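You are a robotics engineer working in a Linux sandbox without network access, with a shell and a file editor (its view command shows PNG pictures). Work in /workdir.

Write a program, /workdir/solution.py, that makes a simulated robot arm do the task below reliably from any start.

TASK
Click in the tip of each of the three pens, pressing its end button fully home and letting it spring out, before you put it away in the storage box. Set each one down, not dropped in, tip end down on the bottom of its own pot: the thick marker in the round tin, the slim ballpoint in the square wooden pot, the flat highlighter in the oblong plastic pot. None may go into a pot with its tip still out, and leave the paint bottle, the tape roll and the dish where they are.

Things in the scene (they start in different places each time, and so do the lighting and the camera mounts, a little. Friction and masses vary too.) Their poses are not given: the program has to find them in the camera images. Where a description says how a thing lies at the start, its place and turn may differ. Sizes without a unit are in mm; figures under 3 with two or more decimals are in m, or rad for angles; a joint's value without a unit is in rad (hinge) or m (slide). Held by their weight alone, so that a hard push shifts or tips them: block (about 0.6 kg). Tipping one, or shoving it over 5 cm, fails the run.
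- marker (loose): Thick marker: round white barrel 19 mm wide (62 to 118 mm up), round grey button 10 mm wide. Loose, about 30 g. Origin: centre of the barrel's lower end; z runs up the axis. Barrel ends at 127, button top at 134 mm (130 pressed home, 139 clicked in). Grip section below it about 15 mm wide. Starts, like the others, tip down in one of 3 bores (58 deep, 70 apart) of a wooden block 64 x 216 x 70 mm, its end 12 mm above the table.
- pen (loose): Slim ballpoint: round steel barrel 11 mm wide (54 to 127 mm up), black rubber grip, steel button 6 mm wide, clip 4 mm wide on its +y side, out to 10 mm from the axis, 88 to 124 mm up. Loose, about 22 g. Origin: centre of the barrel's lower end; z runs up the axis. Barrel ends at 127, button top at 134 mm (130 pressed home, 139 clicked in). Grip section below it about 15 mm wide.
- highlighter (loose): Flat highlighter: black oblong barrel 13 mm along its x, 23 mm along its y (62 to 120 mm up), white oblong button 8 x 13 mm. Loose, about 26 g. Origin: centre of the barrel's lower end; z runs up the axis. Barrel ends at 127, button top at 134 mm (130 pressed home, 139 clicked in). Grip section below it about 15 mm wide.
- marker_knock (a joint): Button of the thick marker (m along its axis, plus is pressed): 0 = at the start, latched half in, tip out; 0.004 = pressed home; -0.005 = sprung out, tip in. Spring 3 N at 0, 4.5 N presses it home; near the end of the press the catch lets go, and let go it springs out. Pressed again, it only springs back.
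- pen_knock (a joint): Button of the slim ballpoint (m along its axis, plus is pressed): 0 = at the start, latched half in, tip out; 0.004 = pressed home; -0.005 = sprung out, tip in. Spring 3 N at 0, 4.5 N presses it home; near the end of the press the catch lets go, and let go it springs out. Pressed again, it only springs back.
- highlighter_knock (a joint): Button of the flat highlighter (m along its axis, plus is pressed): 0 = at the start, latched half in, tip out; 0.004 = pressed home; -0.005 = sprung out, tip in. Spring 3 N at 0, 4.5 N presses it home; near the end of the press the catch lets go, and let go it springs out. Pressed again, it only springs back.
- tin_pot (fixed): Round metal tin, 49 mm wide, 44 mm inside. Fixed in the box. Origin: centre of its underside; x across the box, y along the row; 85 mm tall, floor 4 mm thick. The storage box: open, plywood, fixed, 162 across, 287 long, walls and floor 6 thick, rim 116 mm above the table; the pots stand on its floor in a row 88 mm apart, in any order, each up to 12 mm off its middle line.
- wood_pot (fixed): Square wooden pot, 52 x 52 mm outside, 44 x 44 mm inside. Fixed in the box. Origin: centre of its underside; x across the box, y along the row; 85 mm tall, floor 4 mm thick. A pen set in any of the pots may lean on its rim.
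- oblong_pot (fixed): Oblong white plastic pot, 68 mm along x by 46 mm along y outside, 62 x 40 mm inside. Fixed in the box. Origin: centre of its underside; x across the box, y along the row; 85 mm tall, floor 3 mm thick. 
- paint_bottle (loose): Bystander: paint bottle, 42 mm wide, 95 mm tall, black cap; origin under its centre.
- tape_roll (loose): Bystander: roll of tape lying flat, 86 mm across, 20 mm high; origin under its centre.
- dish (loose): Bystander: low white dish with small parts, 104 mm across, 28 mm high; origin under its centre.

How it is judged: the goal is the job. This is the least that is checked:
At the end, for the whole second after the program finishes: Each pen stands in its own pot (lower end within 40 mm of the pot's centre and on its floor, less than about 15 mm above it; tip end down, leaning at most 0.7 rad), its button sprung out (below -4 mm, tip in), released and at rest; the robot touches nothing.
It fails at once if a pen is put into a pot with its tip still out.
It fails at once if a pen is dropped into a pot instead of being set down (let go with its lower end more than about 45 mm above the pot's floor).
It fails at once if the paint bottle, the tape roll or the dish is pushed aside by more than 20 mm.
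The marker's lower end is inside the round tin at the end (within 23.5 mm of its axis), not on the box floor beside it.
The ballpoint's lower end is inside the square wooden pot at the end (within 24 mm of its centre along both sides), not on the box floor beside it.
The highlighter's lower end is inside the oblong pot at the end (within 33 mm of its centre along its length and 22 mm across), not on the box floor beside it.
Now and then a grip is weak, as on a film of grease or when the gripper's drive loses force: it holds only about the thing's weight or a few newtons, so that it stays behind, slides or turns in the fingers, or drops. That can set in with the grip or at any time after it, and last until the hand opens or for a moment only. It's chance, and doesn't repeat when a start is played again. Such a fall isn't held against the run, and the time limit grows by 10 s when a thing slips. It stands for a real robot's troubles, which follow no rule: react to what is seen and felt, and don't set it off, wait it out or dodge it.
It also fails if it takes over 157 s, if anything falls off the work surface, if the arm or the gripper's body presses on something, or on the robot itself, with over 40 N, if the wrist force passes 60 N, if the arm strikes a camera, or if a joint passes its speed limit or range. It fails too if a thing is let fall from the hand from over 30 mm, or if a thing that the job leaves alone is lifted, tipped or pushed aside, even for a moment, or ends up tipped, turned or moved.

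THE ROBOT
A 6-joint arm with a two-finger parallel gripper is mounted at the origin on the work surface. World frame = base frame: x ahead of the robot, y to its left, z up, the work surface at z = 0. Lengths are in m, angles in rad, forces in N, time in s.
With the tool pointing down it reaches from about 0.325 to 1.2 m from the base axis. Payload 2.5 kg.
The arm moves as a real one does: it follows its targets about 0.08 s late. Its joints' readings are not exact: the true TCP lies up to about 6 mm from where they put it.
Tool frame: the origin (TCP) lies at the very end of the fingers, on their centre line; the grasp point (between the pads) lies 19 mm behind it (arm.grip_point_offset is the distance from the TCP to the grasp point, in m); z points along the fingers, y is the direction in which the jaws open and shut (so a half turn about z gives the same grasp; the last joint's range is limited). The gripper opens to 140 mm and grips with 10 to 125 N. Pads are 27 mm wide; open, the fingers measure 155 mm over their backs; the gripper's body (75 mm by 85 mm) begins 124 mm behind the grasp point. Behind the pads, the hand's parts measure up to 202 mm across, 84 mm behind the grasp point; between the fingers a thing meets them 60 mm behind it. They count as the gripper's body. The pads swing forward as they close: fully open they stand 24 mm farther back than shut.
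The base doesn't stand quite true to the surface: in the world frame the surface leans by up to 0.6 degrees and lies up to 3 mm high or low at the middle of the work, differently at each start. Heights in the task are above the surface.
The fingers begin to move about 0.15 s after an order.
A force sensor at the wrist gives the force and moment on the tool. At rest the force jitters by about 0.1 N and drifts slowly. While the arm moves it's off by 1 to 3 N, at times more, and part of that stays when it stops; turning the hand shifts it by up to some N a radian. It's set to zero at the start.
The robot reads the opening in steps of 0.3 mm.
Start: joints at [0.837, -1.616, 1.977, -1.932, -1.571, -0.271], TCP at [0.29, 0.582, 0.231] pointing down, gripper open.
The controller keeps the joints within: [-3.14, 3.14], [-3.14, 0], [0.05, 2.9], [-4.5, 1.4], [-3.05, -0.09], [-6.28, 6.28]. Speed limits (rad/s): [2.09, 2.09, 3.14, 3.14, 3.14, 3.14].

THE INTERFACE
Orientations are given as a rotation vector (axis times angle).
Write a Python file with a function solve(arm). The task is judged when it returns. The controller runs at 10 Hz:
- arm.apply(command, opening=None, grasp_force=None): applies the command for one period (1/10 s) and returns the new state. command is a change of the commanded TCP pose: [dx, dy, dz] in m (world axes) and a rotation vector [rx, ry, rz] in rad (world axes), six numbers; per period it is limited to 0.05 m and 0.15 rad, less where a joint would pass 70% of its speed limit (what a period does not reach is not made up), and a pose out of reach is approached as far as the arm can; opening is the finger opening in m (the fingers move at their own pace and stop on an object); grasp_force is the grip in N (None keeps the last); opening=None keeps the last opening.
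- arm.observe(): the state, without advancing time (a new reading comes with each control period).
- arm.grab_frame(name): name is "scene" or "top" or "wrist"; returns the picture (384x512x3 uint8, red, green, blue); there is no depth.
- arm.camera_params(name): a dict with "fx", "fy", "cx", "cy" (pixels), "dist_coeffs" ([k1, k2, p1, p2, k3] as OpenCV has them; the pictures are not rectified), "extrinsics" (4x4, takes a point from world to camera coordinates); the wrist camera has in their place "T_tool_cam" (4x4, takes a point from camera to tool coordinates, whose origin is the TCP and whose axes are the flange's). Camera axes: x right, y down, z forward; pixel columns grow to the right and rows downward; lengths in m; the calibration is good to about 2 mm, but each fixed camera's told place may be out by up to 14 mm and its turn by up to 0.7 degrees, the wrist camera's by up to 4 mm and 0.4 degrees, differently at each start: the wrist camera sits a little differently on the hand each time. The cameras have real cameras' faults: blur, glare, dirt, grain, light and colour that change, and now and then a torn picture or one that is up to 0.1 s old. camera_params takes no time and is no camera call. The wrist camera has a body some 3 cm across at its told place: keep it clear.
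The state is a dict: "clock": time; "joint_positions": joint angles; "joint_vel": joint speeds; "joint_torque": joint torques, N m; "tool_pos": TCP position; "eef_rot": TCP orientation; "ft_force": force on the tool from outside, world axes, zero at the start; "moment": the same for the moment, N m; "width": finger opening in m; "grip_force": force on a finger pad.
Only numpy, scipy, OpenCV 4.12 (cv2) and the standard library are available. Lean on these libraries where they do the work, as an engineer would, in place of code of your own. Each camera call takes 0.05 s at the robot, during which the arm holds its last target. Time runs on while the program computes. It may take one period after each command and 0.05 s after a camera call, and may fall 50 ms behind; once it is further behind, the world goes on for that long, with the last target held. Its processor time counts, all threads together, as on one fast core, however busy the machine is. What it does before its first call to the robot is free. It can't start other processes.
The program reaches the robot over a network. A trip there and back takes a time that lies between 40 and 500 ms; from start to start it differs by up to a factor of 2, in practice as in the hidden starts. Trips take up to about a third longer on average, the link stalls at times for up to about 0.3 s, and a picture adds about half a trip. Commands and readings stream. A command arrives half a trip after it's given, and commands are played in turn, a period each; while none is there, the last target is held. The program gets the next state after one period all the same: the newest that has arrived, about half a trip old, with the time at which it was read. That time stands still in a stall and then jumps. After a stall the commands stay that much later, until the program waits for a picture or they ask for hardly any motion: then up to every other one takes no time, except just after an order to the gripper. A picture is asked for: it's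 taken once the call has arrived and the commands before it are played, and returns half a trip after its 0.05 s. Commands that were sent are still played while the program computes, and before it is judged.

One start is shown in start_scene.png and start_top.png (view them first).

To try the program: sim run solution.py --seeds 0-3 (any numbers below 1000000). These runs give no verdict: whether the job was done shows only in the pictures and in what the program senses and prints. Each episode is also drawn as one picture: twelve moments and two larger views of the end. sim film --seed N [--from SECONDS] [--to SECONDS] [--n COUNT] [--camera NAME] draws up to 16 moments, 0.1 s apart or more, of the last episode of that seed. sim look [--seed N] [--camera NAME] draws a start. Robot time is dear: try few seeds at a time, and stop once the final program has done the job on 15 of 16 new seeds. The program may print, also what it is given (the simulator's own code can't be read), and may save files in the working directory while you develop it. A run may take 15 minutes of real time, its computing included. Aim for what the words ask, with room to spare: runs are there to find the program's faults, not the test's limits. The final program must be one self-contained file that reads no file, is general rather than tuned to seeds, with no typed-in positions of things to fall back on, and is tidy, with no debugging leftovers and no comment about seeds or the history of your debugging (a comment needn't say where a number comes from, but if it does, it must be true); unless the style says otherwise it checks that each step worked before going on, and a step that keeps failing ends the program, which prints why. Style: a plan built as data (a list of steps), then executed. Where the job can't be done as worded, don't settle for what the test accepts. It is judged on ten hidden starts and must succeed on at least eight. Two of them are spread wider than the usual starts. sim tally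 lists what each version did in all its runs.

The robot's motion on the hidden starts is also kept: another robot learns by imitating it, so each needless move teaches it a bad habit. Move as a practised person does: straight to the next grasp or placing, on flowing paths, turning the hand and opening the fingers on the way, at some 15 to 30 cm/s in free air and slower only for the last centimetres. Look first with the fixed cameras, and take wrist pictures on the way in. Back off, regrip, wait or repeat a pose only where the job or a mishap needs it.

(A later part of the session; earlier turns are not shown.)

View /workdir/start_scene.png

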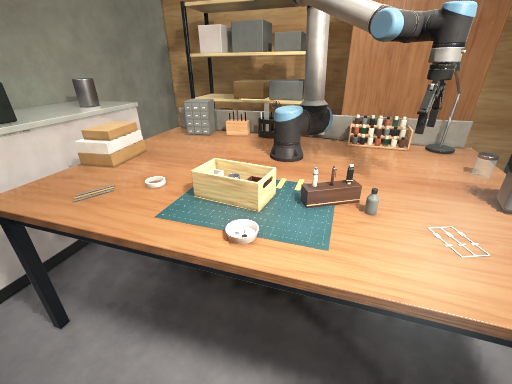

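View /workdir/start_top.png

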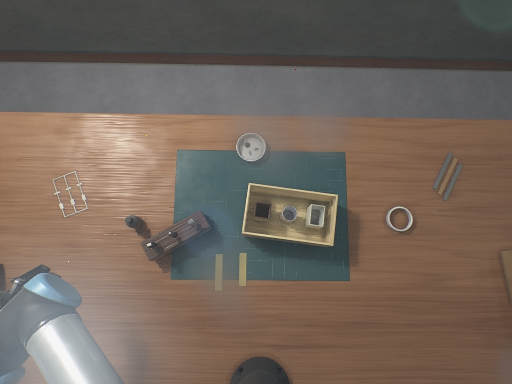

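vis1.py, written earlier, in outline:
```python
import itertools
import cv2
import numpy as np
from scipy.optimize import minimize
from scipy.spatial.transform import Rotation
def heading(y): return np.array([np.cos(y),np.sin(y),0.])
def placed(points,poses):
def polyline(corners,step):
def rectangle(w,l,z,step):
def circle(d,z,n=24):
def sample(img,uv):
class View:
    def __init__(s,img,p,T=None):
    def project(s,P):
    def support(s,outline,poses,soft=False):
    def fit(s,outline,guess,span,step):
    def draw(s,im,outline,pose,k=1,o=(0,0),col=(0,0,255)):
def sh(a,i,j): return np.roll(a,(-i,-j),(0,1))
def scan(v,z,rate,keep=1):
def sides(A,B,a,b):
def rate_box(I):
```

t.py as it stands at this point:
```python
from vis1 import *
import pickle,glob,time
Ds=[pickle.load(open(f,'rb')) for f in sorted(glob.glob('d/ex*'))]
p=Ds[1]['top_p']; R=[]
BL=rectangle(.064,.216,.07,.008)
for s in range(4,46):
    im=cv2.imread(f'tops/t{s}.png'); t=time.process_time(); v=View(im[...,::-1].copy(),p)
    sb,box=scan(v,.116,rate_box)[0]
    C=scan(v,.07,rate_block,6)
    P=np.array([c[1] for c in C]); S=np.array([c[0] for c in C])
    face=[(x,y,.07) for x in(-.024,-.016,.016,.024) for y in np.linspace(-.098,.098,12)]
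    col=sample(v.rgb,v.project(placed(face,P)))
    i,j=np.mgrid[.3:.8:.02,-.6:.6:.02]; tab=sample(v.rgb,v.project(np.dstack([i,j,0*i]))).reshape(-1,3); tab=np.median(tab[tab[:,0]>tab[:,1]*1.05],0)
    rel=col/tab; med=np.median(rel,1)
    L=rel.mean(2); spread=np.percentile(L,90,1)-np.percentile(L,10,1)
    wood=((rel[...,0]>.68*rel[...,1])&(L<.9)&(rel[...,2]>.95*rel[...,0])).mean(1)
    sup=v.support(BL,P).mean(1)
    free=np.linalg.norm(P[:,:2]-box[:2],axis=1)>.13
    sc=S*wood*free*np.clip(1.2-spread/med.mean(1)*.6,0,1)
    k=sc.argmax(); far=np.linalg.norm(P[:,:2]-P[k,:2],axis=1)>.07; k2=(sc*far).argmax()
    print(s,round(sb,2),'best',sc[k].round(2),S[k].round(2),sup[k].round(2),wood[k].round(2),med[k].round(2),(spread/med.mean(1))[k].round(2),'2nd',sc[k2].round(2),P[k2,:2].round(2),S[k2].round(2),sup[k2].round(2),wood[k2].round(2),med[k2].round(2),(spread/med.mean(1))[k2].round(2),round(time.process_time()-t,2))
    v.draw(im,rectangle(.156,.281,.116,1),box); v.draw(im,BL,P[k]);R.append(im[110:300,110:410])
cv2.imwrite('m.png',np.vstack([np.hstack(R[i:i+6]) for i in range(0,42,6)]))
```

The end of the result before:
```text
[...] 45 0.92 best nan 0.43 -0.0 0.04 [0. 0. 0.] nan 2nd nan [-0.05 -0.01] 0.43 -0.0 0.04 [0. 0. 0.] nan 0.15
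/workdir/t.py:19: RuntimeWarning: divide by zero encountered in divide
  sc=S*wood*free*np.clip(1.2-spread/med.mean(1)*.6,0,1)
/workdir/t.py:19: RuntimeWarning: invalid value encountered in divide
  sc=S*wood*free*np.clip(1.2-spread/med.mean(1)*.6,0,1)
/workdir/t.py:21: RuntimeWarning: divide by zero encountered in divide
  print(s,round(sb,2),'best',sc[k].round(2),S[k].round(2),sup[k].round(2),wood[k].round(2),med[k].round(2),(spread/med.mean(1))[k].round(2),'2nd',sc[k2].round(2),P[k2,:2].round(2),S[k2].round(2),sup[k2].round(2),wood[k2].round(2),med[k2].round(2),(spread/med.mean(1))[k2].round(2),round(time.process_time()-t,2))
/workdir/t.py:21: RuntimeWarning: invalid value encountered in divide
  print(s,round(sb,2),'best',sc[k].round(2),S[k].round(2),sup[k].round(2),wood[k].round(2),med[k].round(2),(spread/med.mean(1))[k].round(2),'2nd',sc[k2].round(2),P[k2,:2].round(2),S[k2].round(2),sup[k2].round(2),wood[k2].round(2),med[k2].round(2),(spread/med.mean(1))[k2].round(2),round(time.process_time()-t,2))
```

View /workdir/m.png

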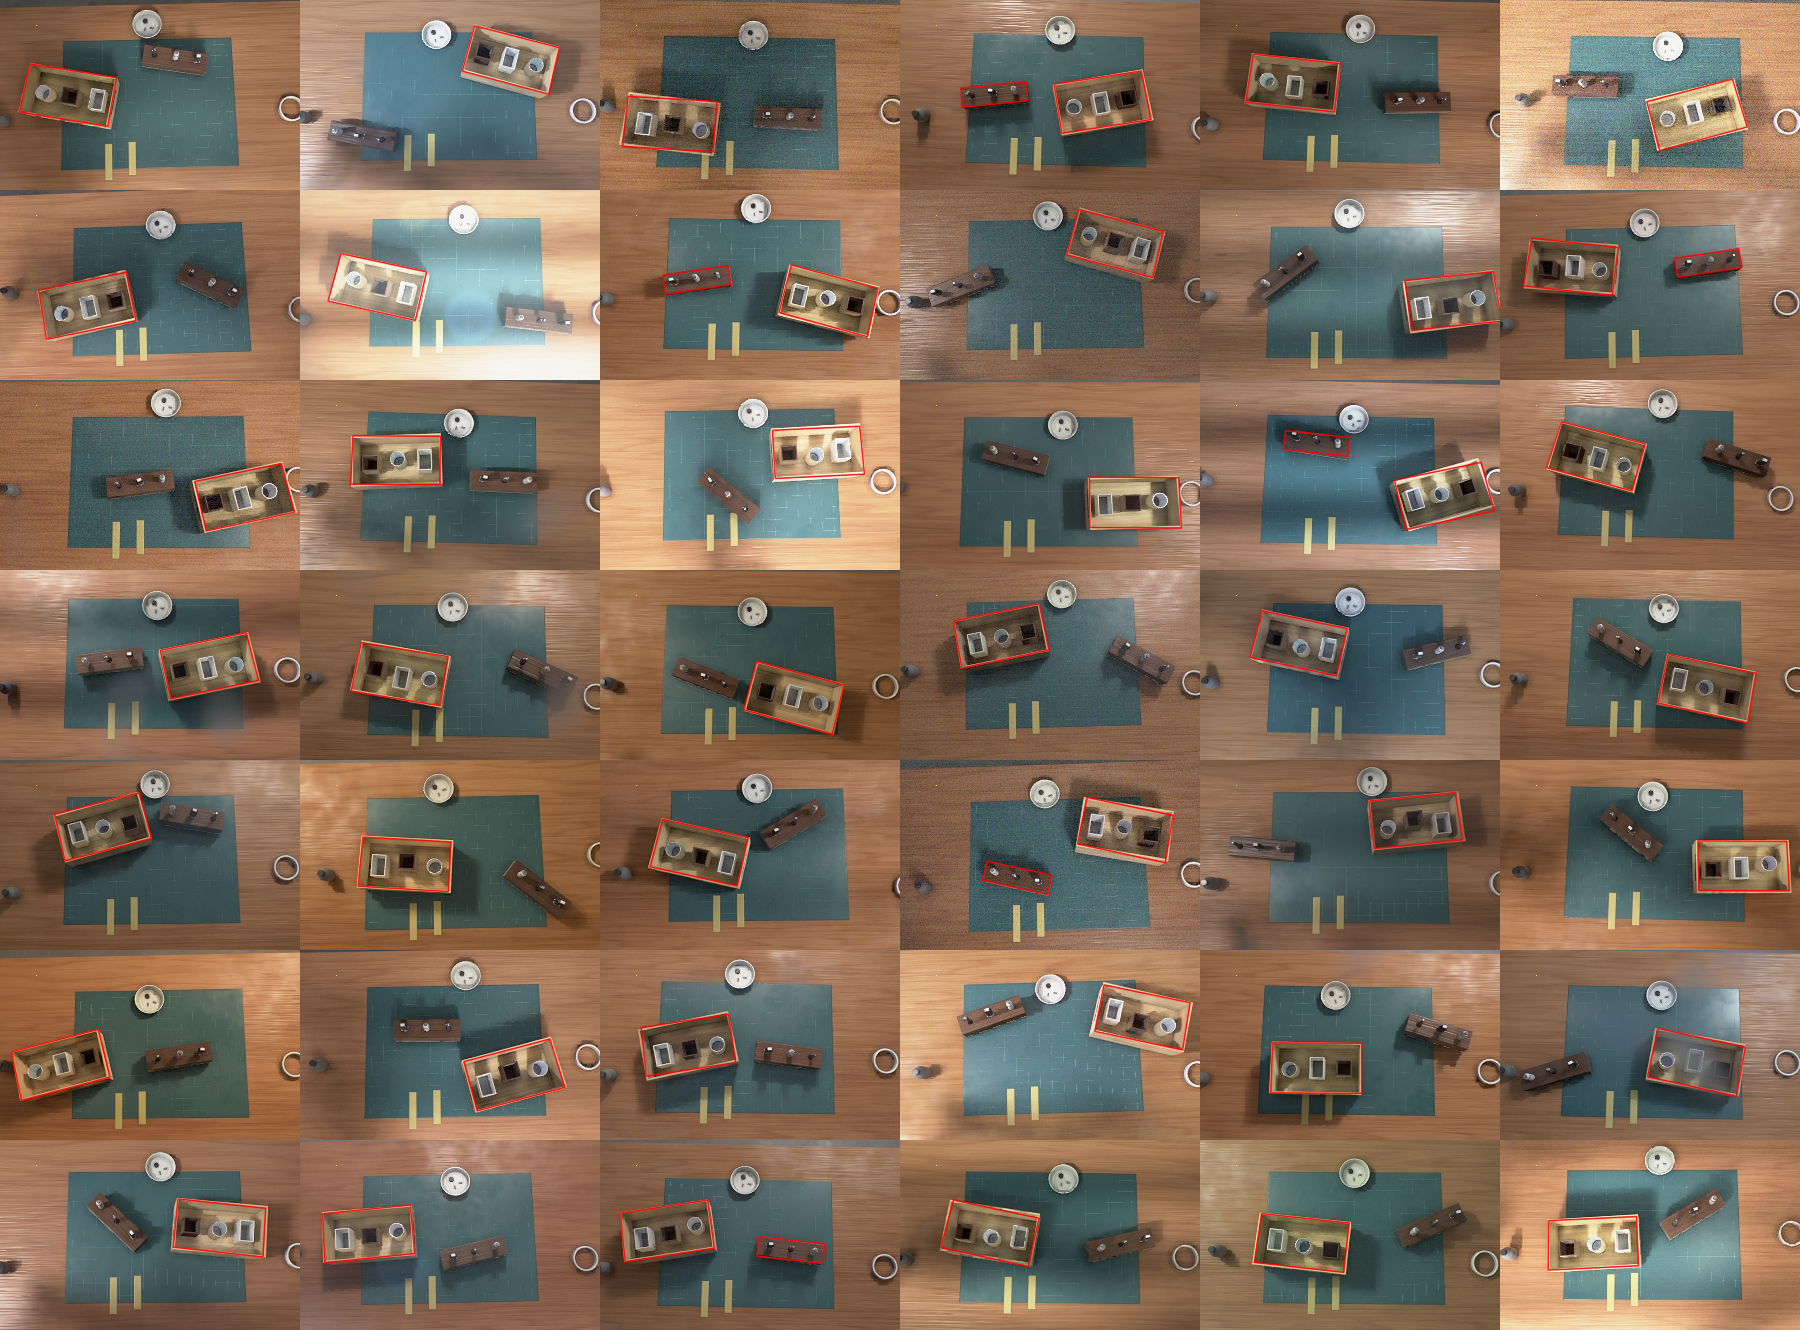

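```bash
cd /workdir; sed -i 's/sc=S\*wood\*free\*np.clip(1.2-spread\/med.mean(1)\*.6,0,1)/med+=1e-3; sc=np.maximum(sup,0)*wood*free*np.clip(1.2-spread\/med.mean(1)*.6,0,1)*(np.linalg.norm(P[:,:2],axis=1)>.3)/; s/sup=v.support(BL,P).mean(1)/sup=v.support(BL,P,True).mean(1)*10/' t.py; python3 t.py
```

View /workdir/m.png

```text
4 0.79 best 1.11 0.51 1.27 0.88 [0.75 0.78 0.93] 0.21 2nd 0.15 [ 0.72 -0.16] 0.42 0.72 0.23 [0.56 0.81 1.03] 0.49 0.15
5 0.77 best 0.73 0.44 0.84 0.9 [0.61 0.7  0.87] 0.37 2nd 0.28 [0.41 0.19] 0.4 0.47 0.6 [0.58 0.7  0.89] 0.38 0.14
6 0.63 best 1.35 0.62 1.35 1.0 [0.54 0.59 0.73] 0.3 2nd 0.25 [1.09 0.2 ] 0.4 0.34 0.85 [0.39 0.49 0.59] 0.6 0.14
7 1.06 best 1.5 0.66 1.67 0.92 [0.72 0.74 0.83] 0.37 2nd 0.3 [0.57 0.09] 0.62 0.65 0.5 [0.67 0.82 0.94] 0.44 0.14
8 1.09 best 1.53 0.7 1.56 0.98 [0.63 0.61 0.66] 0.3 2nd 0.17 [0.66 0.07] 0.49 0.66 0.33 [0.57 0.88 1.1 ] 0.69 0.15
9 0.86 best 0.94 0.52 1.11 0.9 [0.73 0.71 0.84] 0.44 2nd 0.31 [ 0.53 -0.27] 0.46 0.56 0.62 [0.74 0.73 0.72] 0.52 0.14
10 0.92 best 1.02 0.52 1.06 0.96 [0.5  0.54 0.64] 0.19 2nd 0.16 [ 0.45 -0.29] 0.4 0.9 0.19 [0.48 0.84 1.16] 0.45 0.15
11 0.63 best 0.42 0.34 0.48 0.88 [0.72 0.8  0.97] 0.23 2nd 0.2 [ 0.74 -0.66] 0.29 0.54 0.38 [0.86 0.93 1.05] 0.32 0.14
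12 1.04 best 1.37 0.59 1.42 0.96 [0.66 0.74 0.91] 0.12 2nd 0.2 [ 0.49 -0.37] 0.52 0.51 0.48 [0.77 0.85 0.88] 0.66 0.15
13 0.87 best 0.36 0.6 0.73 0.73 [0.59 0.62 0.74] 0.86 2nd 0.18 [ 0.54 -0.4 ] 0.41 0.68 0.27 [0.89 0.84 0.83] 0.27 0.15
14 0.76 best 1.1 0.5 1.19 0.92 [0.64 0.7  0.79] 0.33 2nd 0.29 [1.17 0.38] 0.41 0.29 1.0 [0.37 0.46 0.58] 0.17 0.15
15 0.8 best 1.16 0.73 1.57 0.77 [0.7  0.75 0.91] 0.41 2nd 0.1 [0.73 0.18] 0.5 0.92 0.1 [0.59 0.96 1.21] 0.2 0.14
16 0.81 best 1.35 0.63 1.48 0.92 [0.69 0.73 0.82] 0.31 2nd 0.37 [0.52 0.15] 0.52 0.79 0.48 [0.45 0.71 0.84] 0.38 0.14
17 1.05 best 0.88 0.49 1.03 0.85 [0.71 0.7  0.74] 0.2 2nd 0.51 [ 0.54 -0.08] 0.55 0.92 0.56 [0.62 0.69 0.77] 0.28 0.14
18 0.76 best 1.33 0.63 1.33 1.0 [0.47 0.47 0.55] 0.28 2nd 0.32 [ 0.76 -0.17] 0.53 1.17 0.27 [0.37 0.6  0.81] 0.27 0.14
19 0.91 best 1.45 0.66 1.52 0.96 [0.57 0.6  0.7 ] 0.13 2nd 0.1 [ 0.42 -0.43] 0.53 0.71 0.17 [1.28 1.4  1.56] 0.56 0.14
20 0.59 best 0.96 0.53 1.09 0.94 [0.56 0.63 0.75] 0.43 2nd 0.14 [0.72 0.18] 0.41 0.51 0.31 [0.41 0.66 0.9 ] 0.47 0.14
21 1.15 best 1.25 0.68 1.56 0.88 [0.56 0.57 0.64] 0.48 2nd 0.22 [ 0.55 -0.37] 0.42 0.54 0.62 [0.67 0.67 0.69] 0.91 0.14
22 1.04 best 1.25 0.72 1.54 0.81 [0.77 0.82 0.94] 0.29 2nd 0.23 [ 0.47 -0.06] 0.47 0.59 0.4 [0.64 0.77 0.95] 0.35 0.14
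23 1.09 best 0.83 0.51 1.11 0.75 [0.74 0.82 1.  ] 0.29 2nd 0.44 [ 1.17 -0.38] 0.41 0.44 1.0 [0.38 0.52 0.69] 0.12 0.15
24 0.9 best 1.55 0.72 1.66 0.94 [0.63 0.63 0.75] 0.34 2nd 0.38 [0.47 0.04] 0.48 0.57 0.75 [0.59 0.59 0.66] 0.5 0.15
25 0.99 best 0.5 0.43 0.5 1.0 [0.41 0.53 0.66] 0.14 2nd 0.5 [ 0.53 -0.26] 0.46 0.79 0.62 [0.43 0.65 0.77] 0.33 0.15
26 0.9 best 1.26 0.53 1.26 1.0 [0.57 0.63 0.78] 0.28 2nd 0.32 [0.75 0.15] 0.47 1.1 0.31 [0.28 0.54 0.76] 0.46 0.15
27 0.95 best 1.51 0.72 1.61 0.94 [0.74 0.81 0.95] 0.27 2nd 0.34 [0.69 0.18] 0.47 0.65 0.52 [0.7  0.87 1.08] 0.33 0.15
28 0.89 best 0.44 0.59 1.17 0.38 [0.76 0.89 1.15] 0.33 2nd 0.33 [1.15 0.41] 0.4 0.33 1.0 [0.37 0.52 0.68] 0.08 0.15
29 1.01 best 1.06 0.46 1.2 0.94 [0.53 0.56 0.65] 0.42 2nd 0.24 [ 0.38 -0.36] 0.48 0.61 0.44 [0.64 0.6  0.62] 0.46 0.15
30 1.03 best 1.39 0.62 1.45 0.96 [0.65 0.68 0.8 ] 0.31 2nd 0.44 [ 0.63 -0.06] 0.43 0.74 0.69 [0.63 0.67 0.79] 0.57 0.15
31 0.86 best 1.48 0.71 1.54 0.96 [0.68 0.68 0.74] 0.3 2nd 0.13 [ 0.54 -0.41] 0.5 0.48 0.4 [1.   1.02 1.  ] 0.86 0.14
32 0.74 best 0.26 0.4 0.88 0.35 [0.85 0.99 1.16] 0.61 2nd 0.12 [ 0.58 -0.33] 0.37 0.31 0.44 [0.83 0.84 0.9 ] 0.5 0.14
33 0.97 best 1.38 0.63 1.41 0.98 [0.57 0.6  0.72] 0.18 2nd 0.23 [0.71 0.15] 0.42 0.45 0.52 [0.51 0.65 0.9 ] 0.37 0.14
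34 0.84 best 1.35 0.67 1.45 0.98 [0.58 0.61 0.72] 0.42 2nd 0.3 [0.5  0.02] 0.53 0.7 0.5 [0.47 0.65 0.78] 0.58 0.14
35 0.95 best 1.42 0.61 1.48 0.96 [0.65 0.64 0.68] 0.22 2nd 0.37 [0.61 0.18] 0.47 0.69 0.54 [0.54 0.66 0.84] 0.21 0.14
36 0.84 best 1.6 0.75 1.71 0.94 [0.75 0.78 0.9 ] 0.3 2nd 0.38 [ 0.53 -0.02] 0.5 0.63 0.65 [0.67 0.8  0.95] 0.45 0.14
37 0.83 best 1.22 0.64 1.5 0.81 [0.78 0.8  0.93] 0.23 2nd 0.16 [0.7  0.11] 0.38 0.47 0.58 [0.74 0.77 0.9 ] 1.04 0.14
38 1.23 best 0.46 0.48 1.18 0.44 [0.77 0.88 1.11] 0.52 2nd 0.18 [0.37 0.19] 0.77 1.55 0.15 [0.24 0.47 0.66] 0.69 0.14
39 0.89 best 1.17 0.58 1.25 0.96 [0.53 0.54 0.62] 0.37 2nd 0.32 [0.45 0.41] 0.47 0.48 0.75 [0.55 0.55 0.61] 0.54 0.15
40 0.91 best 1.59 0.65 1.59 1.0 [0.68 0.72 0.79] 0.27 2nd 0.33 [ 0.66 -0.12] 0.57 0.82 0.46 [0.49 0.89 1.01] 0.52 0.14
41 0.99 best 0.96 0.68 1.44 0.67 [0.75 0.88 1.02] 0.21 2nd 0.28 [1.19 0.35] 0.42 0.28 0.98 [0.47 0.65 0.82] 0.08 0.15
42 0.83 best 1.32 0.7 1.55 0.85 [0.75 0.82 1.  ] 0.27 2nd 0.17 [1.08 0.29] 0.37 0.32 0.85 [0.46 0.62 0.8 ] 0.94 0.14
43 0.67 best 1.13 0.54 1.13 1.0 [0.63 0.66 0.74] 0.26 2nd 0.38 [0.48 0.4 ] 0.44 0.65 0.65 [0.77 0.77 0.78] 0.47 0.14
44 0.92 best 1.07 0.58 1.1 0.98 [0.6  0.6  0.68] 0.25 2nd 0.33 [ 0.54 -0.4 ] 0.5 0.48 0.75 [0.77 0.75 0.77] 0.46 0.14
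45 0.92 best 1.49 0.6 1.49 1.0 [0.6  0.61 0.7 ] 0.33 2nd 0.41 [ 0.59 -0.06] 0.56 0.75 0.6 [0.58 0.69 0.82] 0.47 0.14
```

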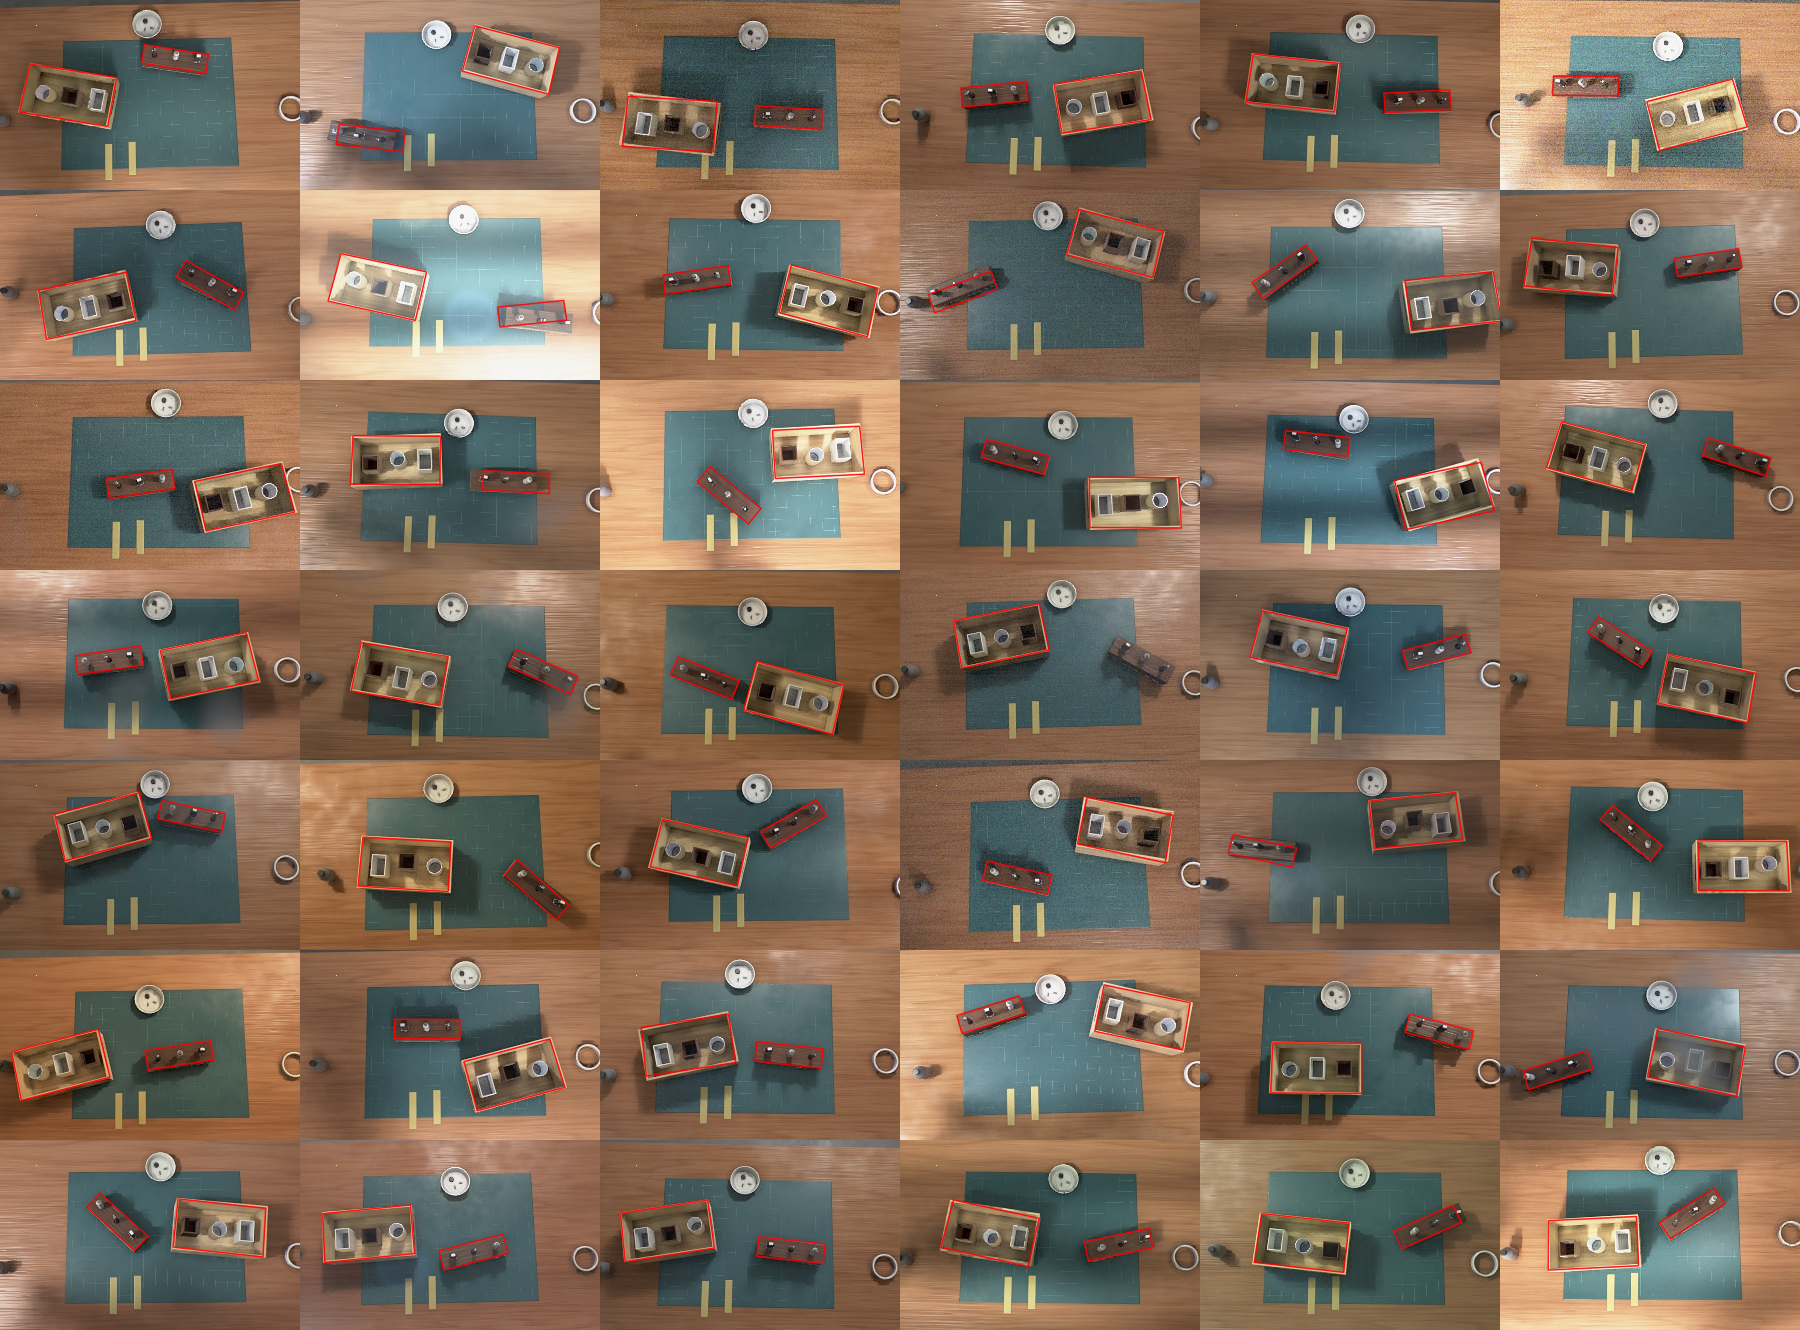

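```bash
cd /workdir; for s in $(seq 46 87); do f=$(sim look --seed $s --camera top | sed 's/picture: //'); mv $f tops/t$s.png; done
cat > t.py <<'E'
from vis1 import *
import pickle,glob,time
Ds=[pickle.load(open(f,'rb')) for f in sorted(glob.glob('d/ex*'))]
p=Ds[1]['top_p']; R=[]
BL=rectangle(.064,.216,.07,.008)
i,j=np.mgrid[-H:H+1,-H:H+1]*PX; G=np.dstack([i+.62,j,0*i])
def scan(maps,rate):
    out=[]
    for deg in range(-90,90,3):
        M=cv2.getRotationMatrix2D((H,H),deg,1)
        S=rate(*[cv2.warpAffine(O,M,(N,N),flags=cv2.INTER_LINEAR|cv2.WARP_INVERSE_MAP,borderMode=cv2.BORDER_REPLICATE) for O in maps])
        _,s,_,loc=cv2.minMaxLoc(S)
        j,i=(M@[*loc,1]-H)*PX
        out.append((s,np.array([.62+i,j,0,np.radians(deg)])))
    return sorted(out,key=lambda t:-t[0])
def rb(I,wood,spots):
    a,b=round(.032/PX),round(.108/PX); k=round(.07/PX)
    return rate_block(I)*cv2.blur(wood,(2*b-1,2*a-1))*np.cbrt(spots*sh(spots,0,k)*sh(spots,0,-k))
for s in range(4,88):
    im=cv2.imread(f'tops/t{s}.png'); t=time.process_time(); v=View(im[...,::-1].copy(),p)
    o=lambda a,z: sample(a,v.project(G+z*UP))
    sb,box=scan([o(v.col,.116)],rate_box)[0]
    rgb=o(v.rgb,.07); tab=rgb[(rgb[...,0]>1.1*rgb[...,1])]; rel=rgb/np.median(tab,0)
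    wood=((rel[...,0]>.66*rel[...,1])&(rel.mean(2)<1.2)&(rel[...,2]>.95*rel[...,0])).astype(np.float32)
    loc=(G-[*box[:2],0])@Rotation.from_rotvec(UP*box[3]).as_matrix()
    free=~((abs(loc[...,0])<.09)&(abs(loc[...,1])<.15))&(np.linalg.norm(G,axis=2)>.3)
    L=v.col[...,0]; sp=np.abs(L-cv2.medianBlur(L,5)); sp=cv2.morphologyEx(L,cv2.MORPH_GRADIENT,np.ones((3,3)))
    e=cv2.cornerMinEigenVal(L,3); sp=np.sqrt(np.sqrt(np.maximum(e,0)))
    sp=cv2.dilate(o(sp,.135),np.ones((3,3)))*free
    C=scan([o(v.col,.07),wood*free,sp],rb)
    P=C[0][1]; s2=[c for c in C if np.linalg.norm(c[1][:2]-P[:2])>.03]
    print(s,round(sb,2),round(C[0][0],3),(round(s2[0][0]/C[0][0],2),s2[0][1][:2].round(2)) if s2 else '',P.round(2),round(time.process_time()-t,2))
    v.draw(im,rectangle(.156,.281,.116,1),box); v.draw(im,BL,P);R.append(im[120:290,120:400])
cv2.imwrite('m.png',np.vstack([np.hstack(R[i:i+7]) for i in range(0,84,7)]))
E
python3 t.py
```

View /workdir/m.png

```text
4 0.79 0.16 (0.3, array([0.76, 0.  ])) [ 0.68 -0.08  0.   -0.05] 0.19
5 0.77 0.121 (0.4, array([0.41, 0.22])) [ 0.43  0.29  0.   -0.21] 0.19
6 0.63 0.207 (0.25, array([1.06, 0.26])) [ 0.49 -0.12  0.   -0.05] 0.19
7 1.06 0.203 (0.23, array([0.6 , 0.67])) [0.56 0.19 0.   0.1 ] 0.19
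8 1.09 0.218 (0.23, array([ 0.49, -0.42])) [ 0.54 -0.22  0.    0.05] 0.19
9 0.86 0.144 (0.45, array([0.55, 0.33])) [0.59 0.22 0.   0.  ] 0.19
10 0.92 0.163 (0.34, array([0.53, 0.53])) [ 0.56 -0.19  0.   -0.47] 0.19
11 0.63 0.101 (0.41, array([ 0.47, -0.27])) [ 0.44 -0.28  0.   -0.16] 0.19
12 1.04 0.19 (0.16, array([0.56, 0.54])) [0.58 0.18 0.   0.16] 0.19
13 0.87 0.141 (0.6, array([0.52, 0.36])) [0.56 0.3  0.   0.37] 0.19
14 0.76 0.151 (0.32, array([0.53, 0.54])) [0.6  0.22 0.   0.63] 0.19
15 0.8 0.262 (0.22, array([ 0.46, -0.38])) [ 0.63 -0.19  0.    0.16] 0.19
16 0.81 0.199 (0.23, array([ 0.52, -0.04])) [0.53 0.03 0.   0.1 ] 0.19
17 1.05 0.143 (0.32, array([0.48, 0.38])) [ 0.54 -0.17  0.    0.  ] 0.19
18 0.76 0.199 (0.21, array([0.42, 0.11])) [ 0.49  0.07  0.   -0.68] 0.19
19 0.91 0.204 (0.18, array([0.66, 0.01])) [ 0.62  0.12  0.   -0.26] 0.19
20 0.59 0.182 (0.26, array([0.56, 0.55])) [ 0.66  0.11  0.   -0.26] 0.19
21 1.15 0.219 (0.29, array([ 0.54, -0.38])) [ 0.62 -0.28  0.   -0.31] 0.19
22 1.04 0.229 (0.14, array([0.55, 0.07])) [0.57 0.14 0.   0.16] 0.19
23 1.09 0.147 (0.32, array([ 0.43, -0.41])) [ 0.54 -0.3   0.   -0.42] 0.19
24 0.9 0.254 (0.19, array([0.47, 0.1 ])) [ 0.51  0.15  0.   -0.37] 0.19
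25 0.99 0.154 (0.47, array([ 0.47, -0.4 ])) [ 0.58 -0.3   0.   -0.52] 0.19
26 0.9 0.186 (0.33, array([ 0.57, -0.41])) [ 0.6  -0.28  0.    0.26] 0.19
27 0.95 0.228 (0.18, array([ 0.48, -0.41])) [ 0.64  0.1   0.   -0.58] 0.2
28 0.89 0.185 (0.2, array([ 0.47, -0.38])) [ 0.69 -0.14  0.   -0.16] 0.19
29 1.01 0.162 (0.21, array([ 0.47, -0.31])) [ 0.45 -0.28  0.   -0.68] 0.19
30 1.03 0.219 (0.16, array([ 0.41, -0.47])) [ 0.66 -0.14  0.    0.52] 0.19
31 0.86 0.245 (0.22, array([0.5 , 0.66])) [ 0.48  0.11  0.   -0.21] 0.19
32 0.74 0.128 (0.28, array([0.53, 0.4 ])) [ 0.58  0.29  0.   -0.05] 0.19
33 0.97 0.211 (0.14, array([0.69, 0.03])) [ 0.63  0.07  0.   -0.68] 0.19
34 0.84 0.186 (0.12, array([ 0.46, -0.03])) [ 0.52 -0.09  0.    0.16] 0.19
35 0.95 0.214 (0.2, array([ 0.55, -0.38])) [0.61 0.08 0.   0.  ] 0.19
36 0.84 0.234 (0.17, array([ 0.5 , -0.11])) [ 0.53 -0.12  0.   -0.16] 0.19
37 0.83 0.192 (0.17, array([0.62, 0.24])) [0.66 0.2  0.   0.37] 0.19
38 1.23 0.142 (0.42, array([ 0.46, -0.38])) [ 0.6  -0.29  0.   -0.21] 0.19
39 0.89 0.185 (0.37, array([0.46, 0.39])) [0.48 0.31 0.   0.26] 0.19
40 0.91 0.216 (0.16, array([0.49, 0.05])) [ 0.61  0.12  0.   -0.73] 0.19
41 0.99 0.206 (0.18, array([0.51, 0.52])) [ 0.5  -0.07  0.    0.26] 0.19
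42 0.83 0.211 (0.17, array([ 0.41, -0.37])) [ 0.51 -0.13  0.   -0.16] 0.19
43 0.67 0.166 (0.38, array([ 0.51, -0.37])) [ 0.53 -0.22  0.    0.21] 0.19
44 0.92 0.14 (0.37, array([ 0.6 , -0.32])) [ 0.59 -0.25  0.    0.42] 0.19
45 0.92 0.163 (0.25, array([0.56, 0.53])) [ 0.63 -0.14  0.    0.52] 0.2
46 1.04 0.168 (0.26, array([0.53, 0.66])) [ 0.57 -0.2   0.   -0.16] 0.2
47 0.93 0.156 (0.22, array([0.5, 0.4])) [ 0.65 -0.19  0.   -0.47] 0.2
48 1.03 0.192 (0.2, array([ 0.5 , -0.22])) [ 0.53 -0.17  0.   -0.1 ] 0.2
49 1.07 0.228 (0.21, array([ 0.59, -0.34])) [ 0.66 -0.21  0.   -0.16] 0.2
50 0.81 0.235 (0.17, array([0.24, 0.55])) [ 0.57 -0.09  0.    0.21] 0.2
51 0.69 0.181 (0.23, array([ 0.47, -0.02])) [ 0.49  0.05  0.   -0.37] 0.19
52 1.08 0.196 (0.14, array([ 0.8 , -0.03])) [ 0.56  0.17  0.   -0.37] 0.2
53 0.99 0.167 (0.18, array([0.62, 0.18])) [0.61 0.23 0.   0.37] 0.2
54 0.66 0.199 (0.17, array([0.57, 0.66])) [0.44 0.13 0.   0.05] 0.2
55 0.68 0.2 (0.18, array([ 0.6 , -0.42])) [ 0.46  0.11  0.   -0.16] 0.2
56 0.76 0.152 (0.28, array([ 0.59, -0.28])) [ 0.62 -0.2   0.    0.16] 0.2
57 0.75 0.18 (0.18, array([0.51, 0.44])) [ 0.52 -0.16  0.    0.  ] 0.2
58 0.92 0.195 (0.25, array([0.42, 0.12])) [0.49 0.1  0.   0.1 ] 0.2
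59 0.86 0.189 (0.22, array([0.57, 0.67])) [ 0.54  0.07  0.   -0.42] 0.2
60 1.0 0.197 (0.14, array([ 0.81, -0.01])) [ 0.6   0.07  0.   -0.16] 0.2
61 0.96 0.171 (0.33, array([0.55, 0.33])) [0.59 0.27 0.   0.31] 0.2
62 0.78 0.167 (0.28, array([0.71, 0.07])) [ 0.65  0.17  0.   -0.1 ] 0.19
63 1.08 0.249 (0.13, array([0.24, 0.55])) [ 0.52  0.06  0.   -0.47] 0.2
64 0.95 0.201 (0.19, array([0.46, 0.49])) [ 0.54  0.11  0.   -0.37] 0.2
65 1.14 0.208 (0.29, array([0.46, 0.04])) [0.52 0.12 0.   0.05] 0.19
66 1.12 0.222 (0.18, array([0.4 , 0.09])) [ 0.46  0.12  0.   -0.31] 0.19
67 1.06 0.232 (0.16, array([0.4 , 0.46])) [ 0.63  0.07  0.   -0.68] 0.19
68 0.9 0.22 (0.17, array([ 0.53, -0.4 ])) [ 0.54 -0.1   0.    0.31] 0.19
69 1.18 0.201 (0.28, array([1.17, 0.3 ])) [ 0.5  -0.22  0.    0.37] 0.19
70 0.96 0.222 (0.18, array([ 0.63, -0.06])) [ 0.66 -0.11  0.    0.52] 0.2
71 0.77 0.146 (0.2, array([ 0.5 , -0.33])) [ 0.49 -0.28  0.    0.16] 0.19
72 0.89 0.133 (0.33, array([ 0.48, -0.5 ])) [ 0.66  0.06  0.   -0.52] 0.19
73 1.03 0.221 (0.17, array([0.55, 0.54])) [0.55 0.09 0.   0.26] 0.19
74 0.89 0.222 (0.22, array([0.28, 0.6 ])) [0.57 0.15 0.   0.05] 0.19
75 1.05 0.198 (0.25, array([ 0.52, -0.33])) [ 0.58 -0.25  0.    0.21] 0.19
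76 0.86 0.187 (0.23, array([ 0.5 , -0.39])) [ 0.59 -0.11  0.    0.16] 0.19
77 1.02 0.16 (0.34, array([0.46, 0.38])) [0.53 0.27 0.   0.26] 0.2
78 0.89 0.175 (0.24, array([0.44, 0.38])) [0.52 0.16 0.   0.47] 0.19
79 0.82 0.205 (0.23, array([0.41, 0.11])) [ 0.52  0.17  0.   -0.52] 0.19
80 0.86 0.252 (0.2, array([ 0.43, -0.37])) [0.68 0.16 0.   0.  ] 0.19
81 0.95 0.147 (0.42, array([0.52, 0.34])) [0.5  0.23 0.   0.  ] 0.19
82 1.16 0.214 (0.22, array([ 0.55, -0.41])) [0.67 0.11 0.   0.05] 0.19
83 0.98 0.171 (0.19, array([ 0.83, -0.05])) [ 0.48 -0.11  0.   -0.31] 0.19
84 0.97 0.224 (0.17, array([ 0.45, -0.46])) [ 0.57 -0.15  0.    0.58] 0.19
85 1.21 0.2 (0.23, array([1.23, 0.39])) [0.54 0.16 0.   0.21] 0.19
86 0.88 0.153 (0.24, array([0.36, 0.41])) [ 0.6  -0.23  0.   -0.21] 0.21
87 1.02 0.162 (0.37, array([0.91, 0.6 ])) [ 0.63  0.06  0.   -0.16] 0.2
```

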